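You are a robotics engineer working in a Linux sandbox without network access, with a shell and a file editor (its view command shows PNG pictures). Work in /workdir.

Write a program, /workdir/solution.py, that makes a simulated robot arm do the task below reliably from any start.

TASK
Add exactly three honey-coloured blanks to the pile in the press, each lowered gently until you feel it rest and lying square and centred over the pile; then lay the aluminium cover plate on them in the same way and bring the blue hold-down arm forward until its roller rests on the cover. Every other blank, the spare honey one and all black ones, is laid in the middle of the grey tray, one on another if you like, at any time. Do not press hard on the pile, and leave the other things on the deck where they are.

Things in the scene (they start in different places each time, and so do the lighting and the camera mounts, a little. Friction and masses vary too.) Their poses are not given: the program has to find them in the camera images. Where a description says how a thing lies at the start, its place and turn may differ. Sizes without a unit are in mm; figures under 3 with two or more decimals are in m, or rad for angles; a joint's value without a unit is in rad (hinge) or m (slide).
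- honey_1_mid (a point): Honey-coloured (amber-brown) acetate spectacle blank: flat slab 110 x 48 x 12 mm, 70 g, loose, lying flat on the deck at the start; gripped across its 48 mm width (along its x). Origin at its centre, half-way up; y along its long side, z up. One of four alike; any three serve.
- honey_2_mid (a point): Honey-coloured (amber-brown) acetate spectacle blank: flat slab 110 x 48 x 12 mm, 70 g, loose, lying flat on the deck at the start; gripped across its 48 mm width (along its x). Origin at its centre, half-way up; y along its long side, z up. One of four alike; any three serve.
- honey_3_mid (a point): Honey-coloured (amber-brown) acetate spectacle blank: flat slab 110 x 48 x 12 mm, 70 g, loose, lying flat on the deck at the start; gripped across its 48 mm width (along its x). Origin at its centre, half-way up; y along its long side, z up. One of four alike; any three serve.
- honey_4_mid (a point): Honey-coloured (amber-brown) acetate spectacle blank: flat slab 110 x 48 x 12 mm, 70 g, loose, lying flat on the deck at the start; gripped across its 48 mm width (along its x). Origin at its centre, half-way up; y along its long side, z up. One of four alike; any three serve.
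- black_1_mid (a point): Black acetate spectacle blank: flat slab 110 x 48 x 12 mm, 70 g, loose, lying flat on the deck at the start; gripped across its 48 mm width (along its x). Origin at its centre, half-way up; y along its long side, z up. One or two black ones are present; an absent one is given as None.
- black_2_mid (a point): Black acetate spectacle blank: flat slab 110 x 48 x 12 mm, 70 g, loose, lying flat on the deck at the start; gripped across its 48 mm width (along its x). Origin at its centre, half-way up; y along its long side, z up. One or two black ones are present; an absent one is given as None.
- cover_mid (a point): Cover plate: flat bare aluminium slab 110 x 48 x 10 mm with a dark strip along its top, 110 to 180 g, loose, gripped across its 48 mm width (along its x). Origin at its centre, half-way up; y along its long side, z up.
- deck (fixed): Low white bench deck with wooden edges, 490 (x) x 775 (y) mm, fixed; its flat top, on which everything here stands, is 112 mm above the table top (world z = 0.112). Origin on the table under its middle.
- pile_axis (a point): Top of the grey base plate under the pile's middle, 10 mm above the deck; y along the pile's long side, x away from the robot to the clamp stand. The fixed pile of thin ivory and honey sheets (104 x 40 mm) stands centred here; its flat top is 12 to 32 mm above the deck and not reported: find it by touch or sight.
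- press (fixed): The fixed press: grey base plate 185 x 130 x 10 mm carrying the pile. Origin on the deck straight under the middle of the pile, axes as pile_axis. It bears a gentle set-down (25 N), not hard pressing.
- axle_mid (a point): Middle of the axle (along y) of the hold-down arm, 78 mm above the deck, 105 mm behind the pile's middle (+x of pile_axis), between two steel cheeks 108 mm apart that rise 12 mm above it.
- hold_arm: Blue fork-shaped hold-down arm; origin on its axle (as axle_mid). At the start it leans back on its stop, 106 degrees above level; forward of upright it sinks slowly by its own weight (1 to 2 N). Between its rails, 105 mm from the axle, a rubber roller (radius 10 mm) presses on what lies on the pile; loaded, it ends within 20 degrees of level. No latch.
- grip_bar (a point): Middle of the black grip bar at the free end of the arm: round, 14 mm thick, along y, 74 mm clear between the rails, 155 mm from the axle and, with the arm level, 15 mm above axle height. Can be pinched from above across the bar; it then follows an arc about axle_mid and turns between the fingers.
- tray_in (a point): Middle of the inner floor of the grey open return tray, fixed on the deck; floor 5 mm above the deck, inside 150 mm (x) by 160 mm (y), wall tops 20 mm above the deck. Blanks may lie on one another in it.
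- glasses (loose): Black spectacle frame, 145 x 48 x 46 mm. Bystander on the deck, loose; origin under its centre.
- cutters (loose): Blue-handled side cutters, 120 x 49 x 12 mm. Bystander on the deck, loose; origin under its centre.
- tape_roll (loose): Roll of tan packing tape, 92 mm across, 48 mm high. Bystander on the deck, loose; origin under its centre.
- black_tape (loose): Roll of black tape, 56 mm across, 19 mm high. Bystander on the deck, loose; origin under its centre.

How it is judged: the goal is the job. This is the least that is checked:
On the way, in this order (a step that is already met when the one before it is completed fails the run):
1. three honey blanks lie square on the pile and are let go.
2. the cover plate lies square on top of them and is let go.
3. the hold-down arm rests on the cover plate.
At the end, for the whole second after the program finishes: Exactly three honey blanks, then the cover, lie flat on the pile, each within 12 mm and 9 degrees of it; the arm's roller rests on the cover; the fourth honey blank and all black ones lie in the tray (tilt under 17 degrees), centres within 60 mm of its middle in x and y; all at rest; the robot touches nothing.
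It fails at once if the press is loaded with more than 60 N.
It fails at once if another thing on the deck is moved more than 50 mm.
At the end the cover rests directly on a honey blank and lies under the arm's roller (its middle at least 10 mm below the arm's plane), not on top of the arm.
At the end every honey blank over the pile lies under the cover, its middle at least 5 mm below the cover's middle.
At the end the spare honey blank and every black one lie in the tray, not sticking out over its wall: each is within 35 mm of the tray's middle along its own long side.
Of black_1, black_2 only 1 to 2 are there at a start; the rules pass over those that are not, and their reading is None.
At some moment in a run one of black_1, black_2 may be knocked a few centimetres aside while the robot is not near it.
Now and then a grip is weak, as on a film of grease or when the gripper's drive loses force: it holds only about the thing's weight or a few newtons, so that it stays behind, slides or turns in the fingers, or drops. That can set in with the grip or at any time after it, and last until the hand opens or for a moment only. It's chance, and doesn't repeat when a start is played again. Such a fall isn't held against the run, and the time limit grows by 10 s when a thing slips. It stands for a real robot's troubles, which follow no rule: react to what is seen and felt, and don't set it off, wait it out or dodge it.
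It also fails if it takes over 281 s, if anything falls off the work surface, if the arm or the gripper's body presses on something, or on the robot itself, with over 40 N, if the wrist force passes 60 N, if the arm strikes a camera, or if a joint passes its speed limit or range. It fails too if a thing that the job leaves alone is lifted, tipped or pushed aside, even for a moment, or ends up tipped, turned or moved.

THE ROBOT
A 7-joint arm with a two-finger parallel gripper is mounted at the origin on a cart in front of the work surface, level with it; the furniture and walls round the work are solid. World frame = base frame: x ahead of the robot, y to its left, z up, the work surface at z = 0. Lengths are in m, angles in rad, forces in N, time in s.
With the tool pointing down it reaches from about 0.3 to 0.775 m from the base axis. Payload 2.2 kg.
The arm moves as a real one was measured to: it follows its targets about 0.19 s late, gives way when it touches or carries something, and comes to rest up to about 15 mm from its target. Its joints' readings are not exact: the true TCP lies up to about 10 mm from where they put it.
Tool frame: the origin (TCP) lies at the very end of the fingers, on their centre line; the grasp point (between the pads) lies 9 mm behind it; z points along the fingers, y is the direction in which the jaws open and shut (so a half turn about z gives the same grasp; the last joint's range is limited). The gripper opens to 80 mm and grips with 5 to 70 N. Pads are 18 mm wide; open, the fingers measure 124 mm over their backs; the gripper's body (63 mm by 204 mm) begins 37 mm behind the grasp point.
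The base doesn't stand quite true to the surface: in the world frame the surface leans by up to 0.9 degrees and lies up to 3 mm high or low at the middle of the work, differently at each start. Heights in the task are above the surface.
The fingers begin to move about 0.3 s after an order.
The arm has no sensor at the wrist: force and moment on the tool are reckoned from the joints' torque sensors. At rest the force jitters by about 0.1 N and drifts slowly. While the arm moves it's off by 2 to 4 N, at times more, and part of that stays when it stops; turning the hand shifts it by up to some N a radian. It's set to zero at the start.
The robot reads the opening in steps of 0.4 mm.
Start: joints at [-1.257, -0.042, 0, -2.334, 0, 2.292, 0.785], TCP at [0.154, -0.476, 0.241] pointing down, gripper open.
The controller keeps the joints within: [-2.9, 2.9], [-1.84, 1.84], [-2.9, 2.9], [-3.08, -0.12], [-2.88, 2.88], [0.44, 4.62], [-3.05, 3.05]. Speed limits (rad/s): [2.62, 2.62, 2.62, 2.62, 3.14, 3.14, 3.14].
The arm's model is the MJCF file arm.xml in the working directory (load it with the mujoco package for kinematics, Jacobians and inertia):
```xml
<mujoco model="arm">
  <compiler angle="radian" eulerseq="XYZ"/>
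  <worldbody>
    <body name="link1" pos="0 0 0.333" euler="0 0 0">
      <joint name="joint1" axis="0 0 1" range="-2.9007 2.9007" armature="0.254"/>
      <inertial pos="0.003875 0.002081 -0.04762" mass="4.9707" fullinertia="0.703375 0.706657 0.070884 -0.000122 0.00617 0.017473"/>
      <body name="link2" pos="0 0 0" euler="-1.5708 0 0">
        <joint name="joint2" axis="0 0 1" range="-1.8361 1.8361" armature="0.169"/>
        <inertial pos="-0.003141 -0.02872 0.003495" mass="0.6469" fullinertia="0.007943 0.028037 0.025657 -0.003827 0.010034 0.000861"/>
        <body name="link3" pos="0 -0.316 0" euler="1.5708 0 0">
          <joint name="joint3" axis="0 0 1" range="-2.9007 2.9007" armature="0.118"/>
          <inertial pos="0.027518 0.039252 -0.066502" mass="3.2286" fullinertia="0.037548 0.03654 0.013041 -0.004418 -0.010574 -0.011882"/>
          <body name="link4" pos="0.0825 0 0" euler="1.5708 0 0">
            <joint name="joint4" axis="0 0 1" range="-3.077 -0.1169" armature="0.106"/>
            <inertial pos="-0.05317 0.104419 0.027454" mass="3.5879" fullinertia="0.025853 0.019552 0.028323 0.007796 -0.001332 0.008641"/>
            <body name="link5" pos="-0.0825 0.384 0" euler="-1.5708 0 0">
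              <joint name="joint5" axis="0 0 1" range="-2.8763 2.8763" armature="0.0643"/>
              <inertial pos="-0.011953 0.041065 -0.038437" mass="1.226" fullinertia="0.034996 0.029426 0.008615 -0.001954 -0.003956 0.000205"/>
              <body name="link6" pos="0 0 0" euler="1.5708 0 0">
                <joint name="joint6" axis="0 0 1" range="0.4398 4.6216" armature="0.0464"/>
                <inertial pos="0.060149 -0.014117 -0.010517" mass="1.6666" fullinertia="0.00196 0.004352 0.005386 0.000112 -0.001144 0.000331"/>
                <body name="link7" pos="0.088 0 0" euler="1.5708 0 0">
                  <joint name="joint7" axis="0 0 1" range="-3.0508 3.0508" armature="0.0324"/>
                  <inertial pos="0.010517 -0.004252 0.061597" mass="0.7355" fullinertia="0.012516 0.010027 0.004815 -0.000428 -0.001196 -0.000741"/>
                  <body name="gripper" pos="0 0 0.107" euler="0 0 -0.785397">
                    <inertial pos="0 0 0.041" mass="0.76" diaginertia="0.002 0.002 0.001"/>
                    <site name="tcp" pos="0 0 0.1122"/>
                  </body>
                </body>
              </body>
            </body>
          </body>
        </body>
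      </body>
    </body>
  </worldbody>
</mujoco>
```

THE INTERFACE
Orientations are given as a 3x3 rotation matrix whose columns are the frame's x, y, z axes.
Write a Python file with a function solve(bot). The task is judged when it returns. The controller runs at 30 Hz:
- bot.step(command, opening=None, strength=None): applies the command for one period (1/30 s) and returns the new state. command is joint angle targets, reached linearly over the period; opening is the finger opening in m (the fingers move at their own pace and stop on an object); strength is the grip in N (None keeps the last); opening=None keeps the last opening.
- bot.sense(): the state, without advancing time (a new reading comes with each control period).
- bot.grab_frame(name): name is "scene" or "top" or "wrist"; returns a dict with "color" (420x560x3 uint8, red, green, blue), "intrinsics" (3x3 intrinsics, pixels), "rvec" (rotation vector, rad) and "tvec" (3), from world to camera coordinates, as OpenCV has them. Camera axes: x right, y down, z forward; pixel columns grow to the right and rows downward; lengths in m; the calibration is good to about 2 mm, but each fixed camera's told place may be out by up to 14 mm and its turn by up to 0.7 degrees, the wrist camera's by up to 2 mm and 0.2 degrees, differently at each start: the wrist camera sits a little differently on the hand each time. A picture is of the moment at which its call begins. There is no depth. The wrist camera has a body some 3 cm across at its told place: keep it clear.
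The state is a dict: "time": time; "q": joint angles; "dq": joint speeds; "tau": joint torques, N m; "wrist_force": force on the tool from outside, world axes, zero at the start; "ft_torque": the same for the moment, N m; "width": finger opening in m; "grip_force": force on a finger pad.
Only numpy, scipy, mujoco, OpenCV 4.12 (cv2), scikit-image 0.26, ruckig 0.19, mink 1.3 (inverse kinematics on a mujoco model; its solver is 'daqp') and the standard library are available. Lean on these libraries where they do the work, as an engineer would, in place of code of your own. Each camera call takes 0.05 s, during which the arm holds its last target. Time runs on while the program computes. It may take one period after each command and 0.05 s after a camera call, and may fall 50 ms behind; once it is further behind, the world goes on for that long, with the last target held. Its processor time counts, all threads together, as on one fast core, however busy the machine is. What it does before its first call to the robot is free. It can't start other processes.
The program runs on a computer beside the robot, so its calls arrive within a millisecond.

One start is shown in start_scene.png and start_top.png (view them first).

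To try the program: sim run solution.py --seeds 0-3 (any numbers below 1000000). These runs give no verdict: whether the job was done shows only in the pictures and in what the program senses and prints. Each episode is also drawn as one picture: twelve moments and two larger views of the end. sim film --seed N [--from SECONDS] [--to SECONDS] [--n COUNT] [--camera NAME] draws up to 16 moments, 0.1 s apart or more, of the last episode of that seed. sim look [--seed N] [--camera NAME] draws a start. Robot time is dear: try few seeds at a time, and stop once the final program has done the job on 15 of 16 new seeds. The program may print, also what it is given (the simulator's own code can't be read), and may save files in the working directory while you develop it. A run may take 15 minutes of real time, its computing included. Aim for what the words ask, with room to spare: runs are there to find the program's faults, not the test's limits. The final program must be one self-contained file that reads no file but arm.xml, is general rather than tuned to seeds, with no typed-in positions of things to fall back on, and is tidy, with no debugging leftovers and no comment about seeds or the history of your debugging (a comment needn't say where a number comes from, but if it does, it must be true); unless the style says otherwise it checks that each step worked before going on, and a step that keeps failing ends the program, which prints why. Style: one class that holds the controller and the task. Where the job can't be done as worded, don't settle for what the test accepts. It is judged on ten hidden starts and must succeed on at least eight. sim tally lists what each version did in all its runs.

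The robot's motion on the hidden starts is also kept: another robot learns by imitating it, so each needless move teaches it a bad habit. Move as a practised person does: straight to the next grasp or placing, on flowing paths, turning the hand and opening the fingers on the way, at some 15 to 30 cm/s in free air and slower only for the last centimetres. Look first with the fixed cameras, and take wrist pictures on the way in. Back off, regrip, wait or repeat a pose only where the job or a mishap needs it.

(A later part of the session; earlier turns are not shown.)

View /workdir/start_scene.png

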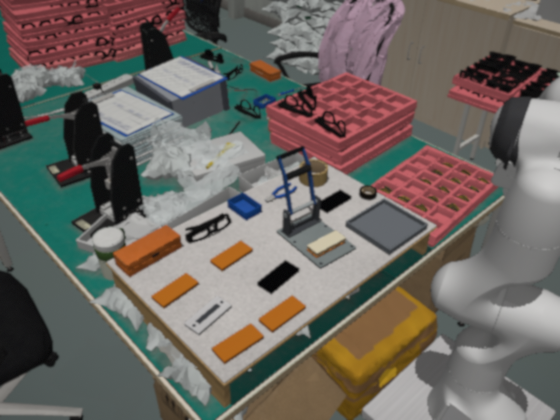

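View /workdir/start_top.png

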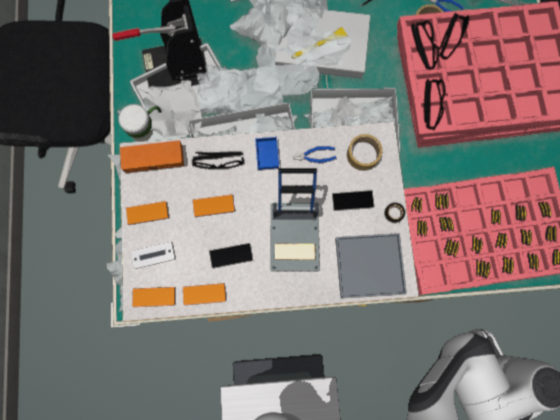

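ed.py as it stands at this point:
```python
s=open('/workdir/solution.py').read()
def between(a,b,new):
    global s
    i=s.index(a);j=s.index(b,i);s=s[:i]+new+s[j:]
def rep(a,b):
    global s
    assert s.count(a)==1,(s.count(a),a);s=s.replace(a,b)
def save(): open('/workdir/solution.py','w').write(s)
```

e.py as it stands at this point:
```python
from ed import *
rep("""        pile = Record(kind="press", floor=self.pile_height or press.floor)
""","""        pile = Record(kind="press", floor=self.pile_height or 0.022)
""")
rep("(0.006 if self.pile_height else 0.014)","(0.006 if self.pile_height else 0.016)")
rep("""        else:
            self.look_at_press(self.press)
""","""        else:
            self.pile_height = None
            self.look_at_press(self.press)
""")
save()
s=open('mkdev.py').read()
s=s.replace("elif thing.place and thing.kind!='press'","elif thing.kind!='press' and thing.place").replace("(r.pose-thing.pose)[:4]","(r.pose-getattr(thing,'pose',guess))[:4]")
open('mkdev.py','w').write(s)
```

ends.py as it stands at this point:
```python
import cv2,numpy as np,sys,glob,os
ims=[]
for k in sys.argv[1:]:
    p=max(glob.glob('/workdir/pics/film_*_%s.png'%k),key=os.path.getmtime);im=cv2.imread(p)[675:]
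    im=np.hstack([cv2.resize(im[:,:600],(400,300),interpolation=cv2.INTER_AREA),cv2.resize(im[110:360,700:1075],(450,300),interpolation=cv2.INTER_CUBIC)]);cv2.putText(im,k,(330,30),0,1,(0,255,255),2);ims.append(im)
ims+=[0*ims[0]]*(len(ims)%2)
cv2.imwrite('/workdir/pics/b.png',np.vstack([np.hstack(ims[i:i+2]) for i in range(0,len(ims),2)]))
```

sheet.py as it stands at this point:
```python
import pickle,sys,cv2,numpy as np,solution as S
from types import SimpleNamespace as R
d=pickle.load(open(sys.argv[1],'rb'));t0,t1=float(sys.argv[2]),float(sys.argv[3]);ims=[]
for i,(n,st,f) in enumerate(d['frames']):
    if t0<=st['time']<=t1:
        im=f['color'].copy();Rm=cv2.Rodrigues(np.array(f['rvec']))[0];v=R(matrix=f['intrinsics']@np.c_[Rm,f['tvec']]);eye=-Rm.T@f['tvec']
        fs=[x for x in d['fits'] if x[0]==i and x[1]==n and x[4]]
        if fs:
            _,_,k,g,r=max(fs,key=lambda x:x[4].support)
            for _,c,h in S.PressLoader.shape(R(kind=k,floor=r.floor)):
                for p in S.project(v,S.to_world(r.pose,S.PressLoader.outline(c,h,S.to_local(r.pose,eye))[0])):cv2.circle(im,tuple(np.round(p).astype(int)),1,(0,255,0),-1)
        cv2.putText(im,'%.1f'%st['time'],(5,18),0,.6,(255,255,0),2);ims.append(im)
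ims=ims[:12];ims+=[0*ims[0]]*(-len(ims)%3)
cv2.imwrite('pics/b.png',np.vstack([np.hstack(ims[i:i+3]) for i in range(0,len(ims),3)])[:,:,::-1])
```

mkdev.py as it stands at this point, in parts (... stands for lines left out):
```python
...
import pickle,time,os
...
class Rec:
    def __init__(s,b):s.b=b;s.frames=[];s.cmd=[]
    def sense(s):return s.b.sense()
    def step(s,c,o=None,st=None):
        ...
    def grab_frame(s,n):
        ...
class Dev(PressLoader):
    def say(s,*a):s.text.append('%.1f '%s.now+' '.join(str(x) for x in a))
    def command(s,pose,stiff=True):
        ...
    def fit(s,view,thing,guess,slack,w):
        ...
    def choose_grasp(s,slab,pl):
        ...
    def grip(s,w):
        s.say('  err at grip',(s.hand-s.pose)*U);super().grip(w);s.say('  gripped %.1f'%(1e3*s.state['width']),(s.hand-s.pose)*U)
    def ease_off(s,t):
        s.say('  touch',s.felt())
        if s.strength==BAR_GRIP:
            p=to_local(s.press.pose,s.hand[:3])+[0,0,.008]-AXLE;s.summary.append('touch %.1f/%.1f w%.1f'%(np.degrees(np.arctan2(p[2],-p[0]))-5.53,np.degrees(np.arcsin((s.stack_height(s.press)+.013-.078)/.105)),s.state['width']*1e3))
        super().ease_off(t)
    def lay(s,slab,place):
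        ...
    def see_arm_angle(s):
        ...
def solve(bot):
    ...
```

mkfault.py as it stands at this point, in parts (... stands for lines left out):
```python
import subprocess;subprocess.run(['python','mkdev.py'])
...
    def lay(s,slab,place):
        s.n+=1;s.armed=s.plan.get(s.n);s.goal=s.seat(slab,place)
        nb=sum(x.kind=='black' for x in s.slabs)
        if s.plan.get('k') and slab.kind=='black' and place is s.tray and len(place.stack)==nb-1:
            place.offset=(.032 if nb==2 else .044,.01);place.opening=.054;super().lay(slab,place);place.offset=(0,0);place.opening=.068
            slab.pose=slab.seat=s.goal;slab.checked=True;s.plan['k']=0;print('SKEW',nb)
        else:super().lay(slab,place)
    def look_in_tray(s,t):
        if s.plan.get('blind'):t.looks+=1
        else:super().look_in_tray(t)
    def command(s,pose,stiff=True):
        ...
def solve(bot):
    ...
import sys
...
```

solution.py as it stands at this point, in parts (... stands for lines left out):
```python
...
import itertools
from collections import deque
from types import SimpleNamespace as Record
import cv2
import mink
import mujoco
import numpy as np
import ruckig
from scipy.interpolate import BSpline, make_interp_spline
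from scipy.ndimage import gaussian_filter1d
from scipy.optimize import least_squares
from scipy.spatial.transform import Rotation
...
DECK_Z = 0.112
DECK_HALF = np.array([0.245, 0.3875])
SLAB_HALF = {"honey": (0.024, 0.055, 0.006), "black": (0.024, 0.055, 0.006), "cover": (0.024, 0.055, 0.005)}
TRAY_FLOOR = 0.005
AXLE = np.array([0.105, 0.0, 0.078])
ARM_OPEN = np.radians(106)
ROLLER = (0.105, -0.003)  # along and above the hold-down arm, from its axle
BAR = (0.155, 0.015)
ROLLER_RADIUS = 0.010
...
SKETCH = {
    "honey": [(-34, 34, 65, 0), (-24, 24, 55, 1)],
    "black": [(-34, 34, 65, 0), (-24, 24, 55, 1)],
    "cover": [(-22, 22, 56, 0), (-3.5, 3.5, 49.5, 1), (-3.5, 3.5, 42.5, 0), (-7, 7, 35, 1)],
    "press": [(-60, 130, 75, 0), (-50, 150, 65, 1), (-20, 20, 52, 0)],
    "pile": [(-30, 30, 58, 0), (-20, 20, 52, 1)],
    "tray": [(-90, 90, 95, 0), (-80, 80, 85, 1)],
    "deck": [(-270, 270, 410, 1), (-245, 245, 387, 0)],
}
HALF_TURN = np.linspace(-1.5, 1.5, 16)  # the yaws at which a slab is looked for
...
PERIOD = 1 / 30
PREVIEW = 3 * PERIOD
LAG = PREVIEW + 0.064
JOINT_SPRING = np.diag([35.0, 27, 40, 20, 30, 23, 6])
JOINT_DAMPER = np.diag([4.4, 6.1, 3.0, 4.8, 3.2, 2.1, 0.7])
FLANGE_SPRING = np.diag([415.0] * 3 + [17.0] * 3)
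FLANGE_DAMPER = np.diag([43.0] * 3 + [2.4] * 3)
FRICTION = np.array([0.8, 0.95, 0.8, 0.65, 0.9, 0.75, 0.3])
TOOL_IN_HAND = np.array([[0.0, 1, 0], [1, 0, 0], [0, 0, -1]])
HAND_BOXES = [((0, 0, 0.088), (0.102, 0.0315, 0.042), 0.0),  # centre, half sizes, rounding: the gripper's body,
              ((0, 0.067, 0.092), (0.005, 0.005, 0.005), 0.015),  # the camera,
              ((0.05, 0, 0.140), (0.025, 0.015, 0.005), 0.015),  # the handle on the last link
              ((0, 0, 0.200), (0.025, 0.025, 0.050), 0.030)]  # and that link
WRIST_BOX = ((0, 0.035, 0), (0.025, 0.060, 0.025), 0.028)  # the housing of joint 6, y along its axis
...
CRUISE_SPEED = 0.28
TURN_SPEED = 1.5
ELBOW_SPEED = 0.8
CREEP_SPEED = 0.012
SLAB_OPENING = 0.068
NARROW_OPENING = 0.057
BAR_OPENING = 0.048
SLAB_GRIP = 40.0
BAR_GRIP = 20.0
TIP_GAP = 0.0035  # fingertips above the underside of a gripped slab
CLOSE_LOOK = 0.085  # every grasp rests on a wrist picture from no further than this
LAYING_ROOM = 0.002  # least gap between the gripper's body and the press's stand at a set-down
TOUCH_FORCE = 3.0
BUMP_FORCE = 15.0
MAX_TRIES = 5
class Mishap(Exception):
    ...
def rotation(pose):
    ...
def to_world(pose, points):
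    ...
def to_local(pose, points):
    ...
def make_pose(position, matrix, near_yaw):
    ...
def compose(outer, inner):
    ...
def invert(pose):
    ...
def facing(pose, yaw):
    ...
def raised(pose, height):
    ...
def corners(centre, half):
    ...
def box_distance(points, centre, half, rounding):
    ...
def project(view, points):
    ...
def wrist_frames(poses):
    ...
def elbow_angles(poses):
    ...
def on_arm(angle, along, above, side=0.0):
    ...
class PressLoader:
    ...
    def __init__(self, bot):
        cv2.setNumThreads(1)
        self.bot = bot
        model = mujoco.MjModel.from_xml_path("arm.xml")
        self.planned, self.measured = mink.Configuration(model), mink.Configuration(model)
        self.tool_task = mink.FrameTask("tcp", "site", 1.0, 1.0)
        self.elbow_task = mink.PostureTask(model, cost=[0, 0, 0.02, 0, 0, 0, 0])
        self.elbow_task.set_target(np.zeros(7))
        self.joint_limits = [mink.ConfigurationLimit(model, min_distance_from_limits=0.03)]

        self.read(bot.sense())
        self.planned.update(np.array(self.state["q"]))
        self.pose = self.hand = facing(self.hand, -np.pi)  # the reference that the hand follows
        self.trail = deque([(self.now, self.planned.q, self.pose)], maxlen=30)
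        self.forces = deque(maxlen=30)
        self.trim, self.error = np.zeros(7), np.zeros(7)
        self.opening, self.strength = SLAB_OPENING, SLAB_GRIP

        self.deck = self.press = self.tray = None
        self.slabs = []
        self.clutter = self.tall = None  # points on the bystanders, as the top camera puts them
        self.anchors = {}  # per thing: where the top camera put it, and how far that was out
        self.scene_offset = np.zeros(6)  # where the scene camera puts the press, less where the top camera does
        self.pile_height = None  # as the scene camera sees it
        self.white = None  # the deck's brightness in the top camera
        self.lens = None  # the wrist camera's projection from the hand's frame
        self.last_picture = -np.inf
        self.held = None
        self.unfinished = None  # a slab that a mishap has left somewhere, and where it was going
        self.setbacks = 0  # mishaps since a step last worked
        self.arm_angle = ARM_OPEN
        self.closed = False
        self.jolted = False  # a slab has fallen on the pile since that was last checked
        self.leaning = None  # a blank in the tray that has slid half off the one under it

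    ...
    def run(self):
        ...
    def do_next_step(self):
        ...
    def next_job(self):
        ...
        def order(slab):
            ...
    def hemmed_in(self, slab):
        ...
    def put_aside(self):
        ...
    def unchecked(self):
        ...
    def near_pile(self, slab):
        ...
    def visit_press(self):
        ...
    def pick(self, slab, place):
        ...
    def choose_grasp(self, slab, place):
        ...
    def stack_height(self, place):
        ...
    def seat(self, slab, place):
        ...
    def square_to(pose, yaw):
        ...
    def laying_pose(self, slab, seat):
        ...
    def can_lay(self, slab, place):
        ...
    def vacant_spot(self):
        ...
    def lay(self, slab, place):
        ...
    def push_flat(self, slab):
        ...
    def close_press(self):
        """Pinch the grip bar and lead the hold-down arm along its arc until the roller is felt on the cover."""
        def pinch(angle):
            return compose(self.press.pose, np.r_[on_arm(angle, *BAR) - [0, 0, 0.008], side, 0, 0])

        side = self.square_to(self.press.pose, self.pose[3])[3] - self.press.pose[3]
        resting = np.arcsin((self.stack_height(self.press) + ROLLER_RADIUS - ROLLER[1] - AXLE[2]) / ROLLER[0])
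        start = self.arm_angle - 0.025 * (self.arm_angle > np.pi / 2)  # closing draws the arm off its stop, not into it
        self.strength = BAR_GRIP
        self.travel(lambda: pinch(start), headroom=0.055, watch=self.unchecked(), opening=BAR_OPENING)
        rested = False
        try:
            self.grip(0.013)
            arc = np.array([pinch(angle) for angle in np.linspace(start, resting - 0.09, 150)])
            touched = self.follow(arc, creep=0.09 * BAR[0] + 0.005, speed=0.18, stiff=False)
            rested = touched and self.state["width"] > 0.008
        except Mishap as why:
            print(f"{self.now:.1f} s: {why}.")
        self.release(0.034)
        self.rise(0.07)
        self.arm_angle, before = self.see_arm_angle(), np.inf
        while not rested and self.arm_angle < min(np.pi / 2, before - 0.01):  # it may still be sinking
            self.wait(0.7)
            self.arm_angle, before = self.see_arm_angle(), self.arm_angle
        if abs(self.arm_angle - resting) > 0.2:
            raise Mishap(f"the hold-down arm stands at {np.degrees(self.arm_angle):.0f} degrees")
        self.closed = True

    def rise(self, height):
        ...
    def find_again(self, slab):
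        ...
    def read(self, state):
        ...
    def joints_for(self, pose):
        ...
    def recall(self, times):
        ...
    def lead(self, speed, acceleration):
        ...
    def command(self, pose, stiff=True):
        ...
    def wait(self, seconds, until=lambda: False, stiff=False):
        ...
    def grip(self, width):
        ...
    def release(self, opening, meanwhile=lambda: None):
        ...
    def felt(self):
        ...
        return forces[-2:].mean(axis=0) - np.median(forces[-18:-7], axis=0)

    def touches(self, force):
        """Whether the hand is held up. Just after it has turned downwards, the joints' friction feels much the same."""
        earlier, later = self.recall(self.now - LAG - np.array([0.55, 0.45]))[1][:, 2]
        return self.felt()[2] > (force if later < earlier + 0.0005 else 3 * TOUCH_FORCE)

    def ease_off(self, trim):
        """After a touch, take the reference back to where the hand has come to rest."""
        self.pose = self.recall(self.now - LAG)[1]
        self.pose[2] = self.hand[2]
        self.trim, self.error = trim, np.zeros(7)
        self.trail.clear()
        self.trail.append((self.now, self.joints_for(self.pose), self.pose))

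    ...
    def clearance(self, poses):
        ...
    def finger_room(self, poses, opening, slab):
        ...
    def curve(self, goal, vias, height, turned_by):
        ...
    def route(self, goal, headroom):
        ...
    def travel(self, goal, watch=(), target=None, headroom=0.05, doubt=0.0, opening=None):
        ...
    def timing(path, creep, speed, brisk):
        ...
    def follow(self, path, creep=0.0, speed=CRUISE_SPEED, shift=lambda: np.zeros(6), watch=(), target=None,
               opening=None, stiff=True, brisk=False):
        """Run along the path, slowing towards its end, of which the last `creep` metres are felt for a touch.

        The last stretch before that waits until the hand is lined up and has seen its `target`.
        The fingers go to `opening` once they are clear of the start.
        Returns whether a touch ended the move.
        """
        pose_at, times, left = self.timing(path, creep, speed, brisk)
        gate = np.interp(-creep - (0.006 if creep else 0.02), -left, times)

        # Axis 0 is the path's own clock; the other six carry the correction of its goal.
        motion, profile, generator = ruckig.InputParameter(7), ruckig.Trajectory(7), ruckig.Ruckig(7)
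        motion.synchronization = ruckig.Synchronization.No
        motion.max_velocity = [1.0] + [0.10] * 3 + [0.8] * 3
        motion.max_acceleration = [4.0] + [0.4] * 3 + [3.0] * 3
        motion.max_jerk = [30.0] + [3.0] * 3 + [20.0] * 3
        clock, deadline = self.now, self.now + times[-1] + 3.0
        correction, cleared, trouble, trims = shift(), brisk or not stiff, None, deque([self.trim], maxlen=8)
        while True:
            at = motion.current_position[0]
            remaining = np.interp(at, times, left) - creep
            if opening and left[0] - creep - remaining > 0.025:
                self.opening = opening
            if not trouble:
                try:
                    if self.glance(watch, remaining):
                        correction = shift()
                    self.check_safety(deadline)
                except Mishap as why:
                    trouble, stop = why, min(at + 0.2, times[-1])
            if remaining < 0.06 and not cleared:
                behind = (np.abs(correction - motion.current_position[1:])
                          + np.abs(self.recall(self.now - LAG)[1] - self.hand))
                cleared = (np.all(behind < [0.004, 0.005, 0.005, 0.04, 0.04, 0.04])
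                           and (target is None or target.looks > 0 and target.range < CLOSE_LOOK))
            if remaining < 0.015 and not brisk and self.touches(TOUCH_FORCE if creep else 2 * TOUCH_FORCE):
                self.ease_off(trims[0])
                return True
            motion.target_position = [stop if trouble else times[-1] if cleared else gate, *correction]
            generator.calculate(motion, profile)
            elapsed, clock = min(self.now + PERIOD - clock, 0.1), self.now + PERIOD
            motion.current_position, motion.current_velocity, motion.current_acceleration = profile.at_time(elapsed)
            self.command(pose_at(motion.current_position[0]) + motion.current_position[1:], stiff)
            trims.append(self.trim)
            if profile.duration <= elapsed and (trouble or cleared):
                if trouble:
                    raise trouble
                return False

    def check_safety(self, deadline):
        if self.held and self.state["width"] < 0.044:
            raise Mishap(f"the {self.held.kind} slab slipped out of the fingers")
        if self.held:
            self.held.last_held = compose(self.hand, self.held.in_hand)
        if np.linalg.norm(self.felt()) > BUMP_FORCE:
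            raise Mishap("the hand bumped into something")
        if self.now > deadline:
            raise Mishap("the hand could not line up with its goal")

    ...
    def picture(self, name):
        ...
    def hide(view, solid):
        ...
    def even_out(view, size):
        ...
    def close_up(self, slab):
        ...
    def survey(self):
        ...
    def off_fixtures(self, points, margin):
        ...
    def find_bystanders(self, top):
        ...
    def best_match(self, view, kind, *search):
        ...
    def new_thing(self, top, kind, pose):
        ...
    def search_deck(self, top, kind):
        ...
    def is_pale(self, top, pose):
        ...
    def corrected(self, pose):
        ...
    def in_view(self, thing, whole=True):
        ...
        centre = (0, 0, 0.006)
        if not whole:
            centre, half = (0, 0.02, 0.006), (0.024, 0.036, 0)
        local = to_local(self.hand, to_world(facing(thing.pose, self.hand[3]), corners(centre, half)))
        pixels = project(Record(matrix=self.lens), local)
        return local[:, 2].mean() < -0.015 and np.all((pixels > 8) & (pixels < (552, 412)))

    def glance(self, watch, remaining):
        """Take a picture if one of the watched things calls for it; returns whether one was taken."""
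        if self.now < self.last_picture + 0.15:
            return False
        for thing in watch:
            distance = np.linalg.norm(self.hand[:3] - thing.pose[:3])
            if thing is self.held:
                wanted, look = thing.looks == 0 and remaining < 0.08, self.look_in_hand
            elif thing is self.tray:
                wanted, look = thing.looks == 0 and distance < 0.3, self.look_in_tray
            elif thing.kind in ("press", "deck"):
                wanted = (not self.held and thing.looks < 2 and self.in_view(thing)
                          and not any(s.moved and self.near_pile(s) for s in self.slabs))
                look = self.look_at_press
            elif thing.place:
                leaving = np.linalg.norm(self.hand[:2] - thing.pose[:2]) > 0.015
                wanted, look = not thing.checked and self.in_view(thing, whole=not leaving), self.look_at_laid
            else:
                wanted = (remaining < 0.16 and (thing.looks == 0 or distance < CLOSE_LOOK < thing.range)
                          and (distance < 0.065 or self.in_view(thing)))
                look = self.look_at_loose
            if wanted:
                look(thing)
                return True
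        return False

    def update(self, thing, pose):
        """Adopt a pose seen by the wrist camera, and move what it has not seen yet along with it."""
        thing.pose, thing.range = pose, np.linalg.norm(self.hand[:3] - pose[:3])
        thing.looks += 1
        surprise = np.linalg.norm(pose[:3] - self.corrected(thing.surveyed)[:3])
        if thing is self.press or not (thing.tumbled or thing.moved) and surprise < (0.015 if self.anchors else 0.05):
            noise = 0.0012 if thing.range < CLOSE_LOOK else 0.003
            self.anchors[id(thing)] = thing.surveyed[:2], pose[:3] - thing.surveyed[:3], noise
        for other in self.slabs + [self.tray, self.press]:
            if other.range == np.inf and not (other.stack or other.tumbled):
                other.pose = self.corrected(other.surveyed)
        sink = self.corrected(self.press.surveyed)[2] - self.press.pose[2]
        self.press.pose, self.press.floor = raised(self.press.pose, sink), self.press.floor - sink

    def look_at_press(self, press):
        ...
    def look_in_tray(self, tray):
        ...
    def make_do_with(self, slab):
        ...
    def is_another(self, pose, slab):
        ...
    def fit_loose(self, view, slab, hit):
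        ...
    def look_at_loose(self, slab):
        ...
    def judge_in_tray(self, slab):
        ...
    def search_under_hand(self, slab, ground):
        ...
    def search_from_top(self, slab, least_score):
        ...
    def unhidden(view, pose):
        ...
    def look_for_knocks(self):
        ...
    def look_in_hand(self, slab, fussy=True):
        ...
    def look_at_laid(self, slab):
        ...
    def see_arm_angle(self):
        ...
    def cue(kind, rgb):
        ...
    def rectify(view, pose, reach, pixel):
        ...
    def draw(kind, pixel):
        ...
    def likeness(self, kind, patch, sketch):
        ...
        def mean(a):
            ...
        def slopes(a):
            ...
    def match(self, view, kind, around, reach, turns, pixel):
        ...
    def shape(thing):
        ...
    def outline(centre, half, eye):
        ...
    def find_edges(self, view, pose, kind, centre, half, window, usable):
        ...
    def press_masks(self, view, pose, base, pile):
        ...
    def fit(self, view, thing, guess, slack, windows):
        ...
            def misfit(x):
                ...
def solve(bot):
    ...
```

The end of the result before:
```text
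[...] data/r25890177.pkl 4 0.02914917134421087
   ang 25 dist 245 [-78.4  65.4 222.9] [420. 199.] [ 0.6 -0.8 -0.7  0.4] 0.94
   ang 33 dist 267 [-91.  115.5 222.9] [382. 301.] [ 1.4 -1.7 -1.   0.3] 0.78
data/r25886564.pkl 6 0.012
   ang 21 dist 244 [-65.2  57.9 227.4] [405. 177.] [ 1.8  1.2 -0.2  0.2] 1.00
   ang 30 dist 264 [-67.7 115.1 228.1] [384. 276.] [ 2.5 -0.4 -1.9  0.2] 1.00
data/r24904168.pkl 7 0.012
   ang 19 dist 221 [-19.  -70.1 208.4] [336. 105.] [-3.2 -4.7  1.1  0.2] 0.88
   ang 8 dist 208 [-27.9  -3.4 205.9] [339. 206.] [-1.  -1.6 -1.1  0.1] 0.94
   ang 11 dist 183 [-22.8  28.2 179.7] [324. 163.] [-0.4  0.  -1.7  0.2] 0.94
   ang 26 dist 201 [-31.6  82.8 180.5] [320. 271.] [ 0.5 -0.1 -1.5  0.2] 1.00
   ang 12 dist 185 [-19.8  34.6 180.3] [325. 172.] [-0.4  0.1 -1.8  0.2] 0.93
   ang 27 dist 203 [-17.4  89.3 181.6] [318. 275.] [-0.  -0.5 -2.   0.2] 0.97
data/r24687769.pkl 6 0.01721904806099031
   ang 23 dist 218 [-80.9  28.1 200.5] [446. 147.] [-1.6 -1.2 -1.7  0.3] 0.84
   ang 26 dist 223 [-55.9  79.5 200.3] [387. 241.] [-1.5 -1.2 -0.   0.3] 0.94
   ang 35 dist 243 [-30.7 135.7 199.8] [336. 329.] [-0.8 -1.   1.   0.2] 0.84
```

```bash
cd /workdir && cat > e.py <<'EOF'
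from ed import *
rep("""                wanted = (not self.held and thing.looks < 2 and self.in_view(thing)
""","""                wanted = (not self.held and thing.looks < 2 and self.in_view(thing) and self.looks_down_on(thing)
""")
rep('''    def glance(self, watch, remaining):''','''    def looks_down_on(self, thing):
        """Whether the wrist camera is steeply above the thing; from aslant its height and distance get confused."""
        ray = to_world(self.hand, -np.linalg.solve(self.lens[:, :3], self.lens[:, 3])) - thing.pose[:3]
        return np.hypot(*ray[:2]) < 0.63 * ray[2]

    def glance(self, watch, remaining):''')
rep("""        if thing is self.press or not (thing.tumbled or thing.moved) and surprise < (0.015 if self.anchors else 0.05):
""","""        plausible = surprise < max(0.05 / (1 + len(self.anchors)), 0.015)  # else it has been knocked
        if thing is self.press or plausible and not (thing.tumbled or thing.moved):
""")
rep("""        if np.linalg.norm(self.felt()) > BUMP_FORCE:
            raise Mishap("the hand bumped into something")
""","")
rep("""                self.ease_off(trims[0])
                return True
""","""                self.ease_off(trims[0])
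                return True
            if np.linalg.norm(self.felt()) > BUMP_FORCE:
                self.ease_off(trims[0], axes=slice(6))
                self.wait(0.7)
                raise Mishap("the hand bumped into something")
""")
rep("def ease_off(self, trim):","def ease_off(self, trim, axes=2):")
rep("self.pose[2] = self.hand[2]","self.pose[axes] = self.hand[axes]")
rep("""on_arm(angle, *BAR) - [0, 0, 0.008], side, 0, 0])

""","""on_arm(angle, *BAR) - [0, 0, depth], side, 0, 0])

        depth = (0.008, 0.002, 0.014)[self.missed_pinches % 3]
""")
rep("""        rested = False
        try:
            self.grip(0.013)
""","""        pinched = rested = False
        try:
            self.grip(0.013)
            pinched = True
""")
rep("""        self.release(0.034)
""","""        self.missed_pinches += not pinched
        self.release(0.034 if pinched else SLAB_OPENING)
""")
rep("""        self.closed = False
""","""        self.missed_pinches = 0
        self.closed = False
""")
save()
s=open('mkdev.py').read()
s=s.replace("def ease_off(s,t):","def ease_off(s,t,axes=2):").replace("super().ease_off(t)","super().ease_off(t,axes)")
open('mkdev.py','w').write(s)
EOF
python e.py; awk 'length>120{print FNR": "$0}' solution.py; sed -n '/def close_press/,/def find_again/p' solution.py; sed -n '/    def follow/,/# ---.*looking/p' solution.py; sed -n '/def release/,/def felt/p' solution.py
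```

```text
    def close_press(self):
        """Pinch the grip bar and lead the hold-down arm along its arc until the roller is felt on the cover."""
        def pinch(angle):
            return compose(self.press.pose, np.r_[on_arm(angle, *BAR) - [0, 0, depth], side, 0, 0])

        depth = (0.008, 0.002, 0.014)[self.missed_pinches % 3]
        side = self.square_to(self.press.pose, self.pose[3])[3] - self.press.pose[3]
        resting = np.arcsin((self.stack_height(self.press) + ROLLER_RADIUS - ROLLER[1] - AXLE[2]) / ROLLER[0])
        start = self.arm_angle - 0.025 * (self.arm_angle > np.pi / 2)  # closing draws the arm off its stop, not into it
        self.strength = BAR_GRIP
        self.travel(lambda: pinch(start), headroom=0.055, watch=self.unchecked(), opening=BAR_OPENING)
        pinched = rested = False
        try:
            self.grip(0.013)
            pinched = True
            arc = np.array([pinch(angle) for angle in np.linspace(start, resting - 0.09, 150)])
            touched = self.follow(arc, creep=0.09 * BAR[0] + 0.005, speed=0.18, stiff=False)
            rested = touched and self.state["width"] > 0.008
        except Mishap as why:
            print(f"{self.now:.1f} s: {why}.")
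        self.missed_pinches += not pinched
        self.release(0.034 if pinched else SLAB_OPENING)
        self.rise(0.07)
        self.arm_angle, before = self.see_arm_angle(), np.inf
        while not rested and self.arm_angle < min(np.pi / 2, before - 0.01):  # it may still be sinking
            self.wait(0.7)
            self.arm_angle, before = self.see_arm_angle(), self.arm_angle
        if abs(self.arm_angle - resting) > 0.2:
            raise Mishap(f"the hold-down arm stands at {np.degrees(self.arm_angle):.0f} degrees")
        self.closed = True

    def rise(self, height):
        self.follow(np.linspace(self.pose, raised(self.pose, height), 30), brisk=True)
        self.wait(LAG, stiff=True)

    def find_again(self, slab):
    def follow(self, path, creep=0.0, speed=CRUISE_SPEED, shift=lambda: np.zeros(6), watch=(), target=None,
               opening=None, stiff=True, brisk=False):
        """Run along the path, slowing towards its end, of which the last `creep` metres are felt for a touch.

        The last stretch before that waits until the hand is lined up and has seen its `target`.
        The fingers go to `opening` once they are clear of the start.
        Returns whether a touch ended the move.
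        """
        pose_at, times, left = self.timing(path, creep, speed, brisk)
        gate = np.interp(-creep - (0.006 if creep else 0.02), -left, times)

        # Axis 0 is the path's own clock; the other six carry the correction of its goal.
        motion, profile, generator = ruckig.InputParameter(7), ruckig.Trajectory(7), ruckig.Ruckig(7)
        motion.synchronization = ruckig.Synchronization.No
        motion.max_velocity = [1.0] + [0.10] * 3 + [0.8] * 3
        motion.max_acceleration = [4.0] + [0.4] * 3 + [3.0] * 3
        motion.max_jerk = [30.0] + [3.0] * 3 + [20.0] * 3
        clock, deadline = self.now, self.now + times[-1] + 3.0
        correction, cleared, trouble, trims = shift(), brisk or not stiff, None, deque([self.trim], maxlen=8)
        while True:
            at = motion.current_position[0]
            remaining = np.interp(at, times, left) - creep
            if opening and left[0] - creep - remaining > 0.025:
                self.opening = opening
            if not trouble:
                try:
                    if self.glance(watch, remaining):
                        correction = shift()
                    self.check_safety(deadline)
                except Mishap as why:
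                    trouble, stop = why, min(at + 0.2, times[-1])
            if remaining < 0.06 and not cleared:
                behind = (np.abs(correction - motion.current_position[1:])
                          + np.abs(self.recall(self.now - LAG)[1] - self.hand))
                cleared = (np.all(behind < [0.004, 0.005, 0.005, 0.04, 0.04, 0.04])
                           and (target is None or target.looks > 0 and target.range < CLOSE_LOOK))
            if remaining < 0.015 and not brisk and self.touches(TOUCH_FORCE if creep else 2 * TOUCH_FORCE):
                self.ease_off(trims[0])
                return True
            if np.linalg.norm(self.felt()) > BUMP_FORCE:
                self.ease_off(trims[0], axes=slice(6))
                self.wait(0.7)
                raise Mishap("the hand bumped into something")
            motion.target_position = [stop if trouble else times[-1] if cleared else gate, *correction]
            generator.calculate(motion, profile)
            elapsed, clock = min(self.now + PERIOD - clock, 0.1), self.now + PERIOD
            motion.current_position, motion.current_velocity, motion.current_acceleration = profile.at_time(elapsed)
            self.command(pose_at(motion.current_position[0]) + motion.current_position[1:], stiff)
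            trims.append(self.trim)
            if profile.duration <= elapsed and (trouble or cleared):
                if trouble:
                    raise trouble
                return False

    def check_safety(self, deadline):
        if self.held and self.state["width"] < 0.044:
            raise Mishap(f"the {self.held.kind} slab slipped out of the fingers")
        if self.held:
            self.held.last_held = compose(self.hand, self.held.in_hand)
        if self.now > deadline:
            raise Mishap("the hand could not line up with its goal")

    # ---------------------------------------------------------------- looking
    def release(self, opening, meanwhile=lambda: None):
        self.held, self.opening = None, opening
        wide_enough = min(max(self.state["width"] + 0.002, opening - 0.018), opening - 0.002)
        self.wait(0.1)
        meanwhile()
        self.wait(1.2, until=lambda: self.state["width"] > wide_enough)
        if self.state["width"] <= wide_enough:
            raise Mishap("the fingers do not open")

    def felt(self):
```

```bash
cd /workdir && sed -i 's/self.release(0.034 if pinched else SLAB_OPENING)/self.release(0.034 if pinched else BAR_OPENING)/' solution.py && python - <<'EOF'
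s=open('mkfault.py').read()
s=s.replace("    def look_in_tray(s,t):","""    def close_press(s):
        if s.plan.pop('low',0):s.press.pose=raised(s.press.pose,-.012);s.press.floor+=.012;s.update=lambda *a:None
        super().close_press()
    def look_in_tray(s,t):""")
open('mkfault.py','w').write(s)
EOF
python mkfault.py "[{'low':1}]"; sim run fault.py --seeds 301 | grep -v drawn;  f=$(ls -t data/r*.txt | head -1); echo $f; cut -c1-170 $f | grep -v "laid\|inhand\|grip"; python ends.py 301
```

View /workdir/pics/b.png

```text
seed 301: ran (82.94 s, 0.59 s of it while the program computed)
  peaks (forces smoothed over 0.04 s; joint_speed as a share of its limit): {'wrist_N': 5.93, 'joint_speed': 0.58}
  printed:
    {'low': 1}
    5.8 s: the black slab slipped out of the fingers.
    36.3 s: the honey slab slipped out of the fingers.
    52.8 s: the honey slab does not lie square in the press.
    59.0 s: the honey slab could not be laid squarely as it was held.
    Done after 81 s.
    r30911587 t+2.9 t-2.0 p+2.9 p-0.5 p-0.9 d-2.3 p+0.9 p+0.7 arm -3.5 want 4.2 arm -3.5 want 4.2 | err [3.1 6.3 5.2]
    weak [(5.2, 7.9), (35.4, 1.6)]
    laid: [ 1.1 -0.7 -0.3] [ 1.6 -2.9  0.2] [ 1.  -0.1 -0.2] [ 0.5 -0.6  0.4] [-0.4  0.1 -0.3] [ 0.1 -0.2  0.2]
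1 run
data/r30911587.txt
0.1 PICK black [ 652.1 -166.5  118.    -2.7    0.     0. ] side -3.19 [  0.   12.    0.1   0.    0.  -21.5] 0.068
2.6   see black (array([ 657. , -157.6,  111.7,   -3. ,    0. ,    0. ]), array([ 4.8,  9. , -6.3, -0.3]), '1.00 22.0')
3.1   see black (array([ 656.4, -159.1,  116.8,   -3.3,    0. ,    0. ]), array([-0.6, -1.5,  5. , -0.3]), '0.84 22.0')
7.4   see black (array([ 608.4, -207.6,  116.3,  -30.8,    0. ,    0. ]), array([-31. , -40.5, -64.1, 152.2]), '1.00 22.0')
7.4 PICK black [ 608.4 -207.6  116.3  -30.8    0.     0. ] side -0.54 [  0.  -12.   -1.6   0.    0.    7.2] 0.068
8.1   see black (array([ 608.1, -207.9,  116.8,  -30.8,    0. ,    0. ]), array([-0.3, -0.3,  0.6,  0. ]), '0.91 22.0')
8.1   see black (array([ 608.3, -207.9,  117.5,  -30.4,   -3. ,   -1.1]), array([-0.1, -0.3,  1.2,  0.4]), '0.95 22.0')
9.6   see black (array([ 608. , -206.5,  120.4,  -30.2,    0. ,    0. ]), array([-0. ,  1.4,  3.5,  0.6]), '0.84 22.0')
9.6   see black (array([ 608. , -206.5,  121. ,  -30.1,    0.5,    1.4]), array([-0.1,  1.4,  4.2,  0.7]), '0.84 22.0')
13.7   touch [-1.3  0.8  5.5]
14.1 LAID black tray True early 2.9
14.1 PICK honey [631.8  58.5 116.8 -24.1   0.    0. ] side -0.42 [  0.    0.   -0.8   0.    0.  -14.3] 0.068
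16.0   see press (array([427.7, -32.4, 111.2,   4.8,   0. ,   0. ]), array([ 0.6, -0.9,  0.4, -0.1]), '0.94 11.5')
17.5   see honey (array([638.1,  57.6, 116.2, -25. ,   0. ,   0. ]), array([ 5.1, -2.5, -0.7, -0.9]), '0.86 22.0')
17.7   see honey (array([636.4,  58.4, 118.8, -25.2,   0. ,   0. ]), array([-1.7,  0.8,  2.6, -0.3]), '0.96 22.0')
24.6   touch [-1.4 -0.1  5.4]
24.9 LAID honey tray True early -2.0
24.9 PICK honey [469.7 155.5 118.9  11.2   0.    0. ] side 0.20 [ 0.   0.  -2.5  0.   0.   0. ] 0.068
26.4   see press (array([427.5, -32.7, 111.3,   4.9,   0. ,   0. ]), array([-0.2, -0.3, -0.4,  0.1]), '0.97 12.7')
27.0   see honey (array([468. , 158.3, 118.8,  10.9,   0. ,   0. ]), array([-1.7,  2.9, -0.1, -0.3]), '1.00 22.0')
27.2   see honey (array([468.4, 158.4, 119.2,  10.9,   0. ,   0. ]), array([ 0.4,  0.1,  0.4, -0. ]), '1.00 22.0')
31.4   touch [-2.1 -0.1  5.7]
31.8 LAID honey press True early 2.9
31.8 PICK honey [515.7 308.9 120.2  -7.8   0.    0. ] side -0.14 [ 0.   0.  -2.5  0.   0.   0. ] 0.068
33.8   see honey (array([516.9, 309.8, 120. ,  -8.5,   0. ,   0. ]), array([ 1.2,  0.9, -0.2, -0.8]), '0.93 22.0')
37.5   see honey (array([625.5, 303.4, 117. ,  14.8,   0. ,   0. ]), array([109.3,  -6. , -11. ,  23.4]), '0.86 22.0')
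37.5   see honey (array([625.3, 303.5, 117.5,  14.2,   1.5,  -1.4]), array([109.1,  -6. , -10.4,  22.9]), '1.00 22.0')
37.5   see honey (array([517.6, 309.4, 120.1,  -8.5,   0. ,   0. ]), array([ 1.4, -0. , -7.8,  0.1]), '0.98 22.0')
37.5 PICK honey [517.6 309.4 120.1  -8.5   0.    0. ] side -0.15 [ 0.   0.  -2.5  0.   0.   0. ] 0.068
37.7   see honey (array([517.7, 309.3, 119.6,  -8.6,   0. ,   0. ]), array([ 0.1, -0.1, -0.5, -0.1]), '1.00 22.0')
38.2   see honey (array([516.8, 310. , 119.6,  -8.8,   0. ,   0. ]), array([-0.9,  0.7,  0. , -0.2]), '0.93 22.0')
38.2   see honey (array([517. , 309.9, 119.3,  -8.9,  -0.2,  -0.3]), array([-0.7,  0.6, -0.4, -0.3]), '0.98 22.0')
43.3   touch [-0.7  0.9  3.2]
43.7 LAID honey press True early -0.5
43.7 PICK honey [621.3 303.  120.   14.8   0.    0. ] side 0.26 [ 0.   0.  -2.5  0.   0.   0. ] 0.068
45.9   see honey (array([624. , 303.7, 116.6,  14.9,   0. ,   0. ]), array([ 2.7,  0.7, -3.5,  0.1]), '0.86 22.0')
46.1   see honey (array([623.5, 303.4, 118.9,  14.8,   0. ,   0. ]), array([-0.5, -0.3,  2.3, -0.1]), '0.94 22.0')
51.4   touch [-0.9 -0.7  3.9]
51.7 LAID honey press True early -0.9
51.7 PICK cover [407.6 304.6 120.9 -26.7   0.    0. ] side -0.47 [ 0.   0.  -1.5  0.   0.   0. ] 0.068
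52.8 PICK honey [429.6 -44.4 155.1   4.6   0.    0. ] side 0.08 [ 0.  12.  -2.5  0.   0.   0. ] 0.068
53.6   see honey (array([428.8, -34.5, 154.9,   4.5,   0. ,   0. ]), array([-0.7,  9.9, -0.2, -0.1]), '1.00 22.0')
53.8   see honey (array([428.5, -34.2, 154.9,   4.4,   0. ,   0. ]), array([-0.3,  0.3,  0. , -0.1]), '0.96 22.0')
58.7   touch [-0.1  0.1  3. ]
59.0 LAID honey deck True early -2.3
59.0 PICK honey [469.5 158.7 116.8  11.2  -0.1   0. ] side 0.20 [ 0.   0.  -2.5  0.   0.   0. ] 0.068
59.3   see honey (array([462.8, 191. , 118.5,  11.6,   0. ,   0. ]), array([-6.7, 32.3,  1.7,  0.4]), '0.56 22.0')
59.3   see honey (array([462.8, 191. , 118.4,  11.6,  -0. ,  -0.5]), array([-6.7, 32.3,  1.6,  0.4]), '0.57 22.0')
59.5   see honey (array([465.3, 179.3, 118.6,  11.6,   0. ,   0. ]), array([-4.2, 20.6,  1.8,  0.4]), '0.67 22.0')
59.5   see honey (array([465.3, 179.3, 118.6,  11.6,  -0.1,  -0.2]), array([-4.2, 20.6,  1.8,  0.4]), '0.67 22.0')
64.1   touch [-0.1  0.   3.1]
64.5 LAID honey press True early 0.9
64.5 PICK cover [407.6 304.6 120.9 -26.7   0.    0. ] side -0.47 [ 0.   0.  -1.5  0.   0.   0. ] 0.068
66.3   see cover (array([408.1, 304.5, 119.6, -27.3,   0. ,   0. ]), array([ 0.5, -0.1, -1.3, -0.6]), '1.00 22.0')
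66.5   see cover (array([408.3, 304.9, 119.9, -27.3,   0. ,   0. ]), array([0.2, 0.4, 0.3, 0. ]), '1.00 22.0')
71.0   touch [-1.  -0.3  3.2]
71.4 LAID cover press True early 0.7
```

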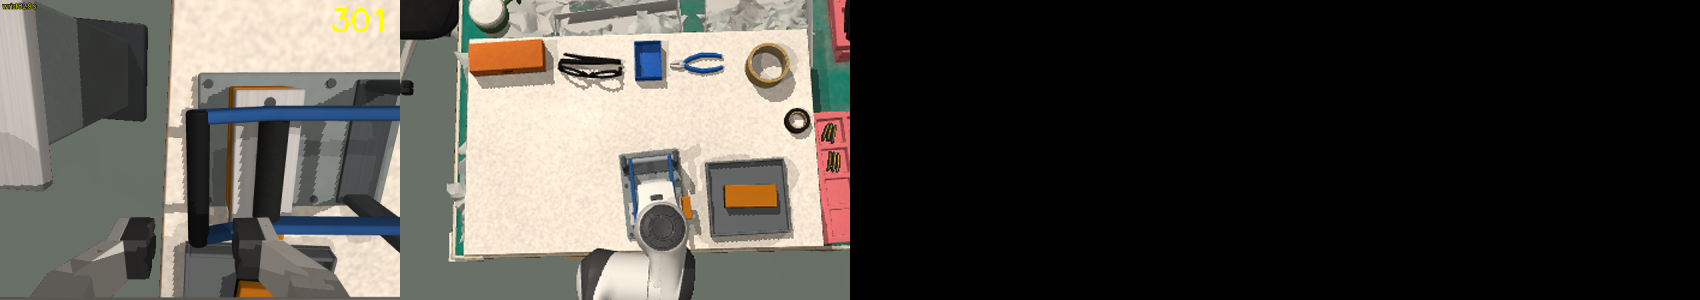

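```bash
cd /workdir && cut -c1-170 data/r30911587.txt | awk '$1>47'; python sheet.py data/r30911587.pkl 49 73
```

View /workdir/pics/b.png

```text
47.6   gripped 47.6 [ 0.1  0.3  1.3 -0.1 -0.  -0.1]
49.9   inhand honey (array([-0.5,  0.7,  0.3,  0. , -0. , -0.2]), '1.00') [-0.  -0.4 -0.4 -0.   0.   0.2]
51.4   touch [-0.9 -0.7  3.9]
51.7 LAID honey press True early -0.9
51.7 PICK cover [407.6 304.6 120.9 -26.7   0.    0. ] side -0.47 [ 0.   0.  -1.5  0.   0.   0. ] 0.068
52.4   laid honey (array([ 1. , -2.1, -0.5,  0.2,  0. ,  0. ]), '0.75')
52.4   laid honey None
52.4   laid honey None
52.4   laid honey (array([  0.9, -12. ,   0.2,  -0.2,   0. ,   0. ]), '0.82')
52.8 PICK honey [429.6 -44.4 155.1   4.6   0.    0. ] side 0.08 [ 0.  12.  -2.5  0.   0.   0. ] 0.068
53.6   see honey (array([428.8, -34.5, 154.9,   4.5,   0. ,   0. ]), array([-0.7,  9.9, -0.2, -0.1]), '1.00 22.0')
53.8   see honey (array([428.5, -34.2, 154.9,   4.4,   0. ,   0. ]), array([-0.3,  0.3,  0. , -0.1]), '0.96 22.0')
54.6   err at grip [ 0.7  0.5  1.6  0.1 -0.1 -0. ]
55.2   gripped 47.6 [ 0.6  0.5  0.7  0.1 -0.1 -0. ]
56.6   inhand honey (array([ -0.3, -10.6,   3.2,   0.4,  -0. ,  -1. ]), '1.00') [ -0.  -12.4   0.9  -0.    0.    0. ]
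58.7   touch [-0.1  0.1  3. ]
59.0 LAID honey deck True early -2.3
59.0 PICK honey [469.5 158.7 116.8  11.2  -0.1   0. ] side 0.20 [ 0.   0.  -2.5  0.   0.   0. ] 0.068
59.3   see honey (array([462.8, 191. , 118.5,  11.6,   0. ,   0. ]), array([-6.7, 32.3,  1.7,  0.4]), '0.56 22.0')
59.3   see honey (array([462.8, 191. , 118.4,  11.6,  -0. ,  -0.5]), array([-6.7, 32.3,  1.6,  0.4]), '0.57 22.0')
59.5   see honey (array([465.3, 179.3, 118.6,  11.6,   0. ,   0. ]), array([-4.2, 20.6,  1.8,  0.4]), '0.67 22.0')
59.5   see honey (array([465.3, 179.3, 118.6,  11.6,  -0.1,  -0.2]), array([-4.2, 20.6,  1.8,  0.4]), '0.67 22.0')
60.7   err at grip [-0.1 -1.   1.5  0.  -0.1 -0. ]
61.3   gripped 47.6 [ 0.  -1.   1.6  0.  -0.1 -0. ]
62.7   inhand honey None [ 0.  1.  1. -0.  0.  0.]
62.7   inhand honey None [ 0.  1.  1. -0.  0.  0.]
62.7   inhand honey None [ 0.  1.  1. -0.  0.  0.]
62.7   inhand honey None [ 0.  1.  1. -0.  0.  0.]
62.7   inhand honey None [ 0.  1.  1. -0.  0.  0.]
62.7   inhand honey None [ 0.  1.  1. -0.  0.  0.]
62.7   inhand honey None [ 0.  1.  1. -0.  0.  0.]
64.1   touch [-0.1  0.   3.1]
64.5 LAID honey press True early 0.9
64.5 PICK cover [407.6 304.6 120.9 -26.7   0.    0. ] side -0.47 [ 0.   0.  -1.5  0.   0.   0. ] 0.068
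65.2   laid honey (array([ 1. , -0.1, -0.2, -0.2,  0. ,  0. ]), '0.78')
65.2   laid honey None
65.2   laid honey None
65.2   laid honey (array([  1. , -12.1,   0.1,  -0.1,   0. ,   0. ]), '0.75')
65.2   laid honey (array([ 0.8, 12.2, -1.8,  0.7,  0. ,  0. ]), '0.46')
65.2   laid honey None
65.2   laid honey None
66.3   see cover (array([408.1, 304.5, 119.6, -27.3,   0. ,   0. ]), array([ 0.5, -0.1, -1.3, -0.6]), '1.00 22.0')
66.5   see cover (array([408.3, 304.9, 119.9, -27.3,   0. ,   0. ]), array([0.2, 0.4, 0.3, 0. ]), '1.00 22.0')
67.2   err at grip [-0.4  0.8  1.8 -0.2 -0.1  0.1]
67.8   gripped 47.2 [-0.3  0.5  1.2 -0.2 -0.1  0. ]
69.6   inhand cover (array([-0.4, -0.1,  0.4,  0.3,  0. , -0.8]), '1.00') [ 0.  -0.5 -0.3  0.   0.  -0.1]
71.0   touch [-1.  -0.3  3.2]
71.4 LAID cover press True early 0.7
72.0   laid cover (array([ 0.5, -0.6,  1. ,  0.4,  0. ,  0. ]), '1.00')
73.9   err at grip [-0.3  1.1  0.7 -0.  -0.   0.1]
74.6   gripped 9.4 [-0.2  1.1  0.6 -0.  -0.1  0.1]
```

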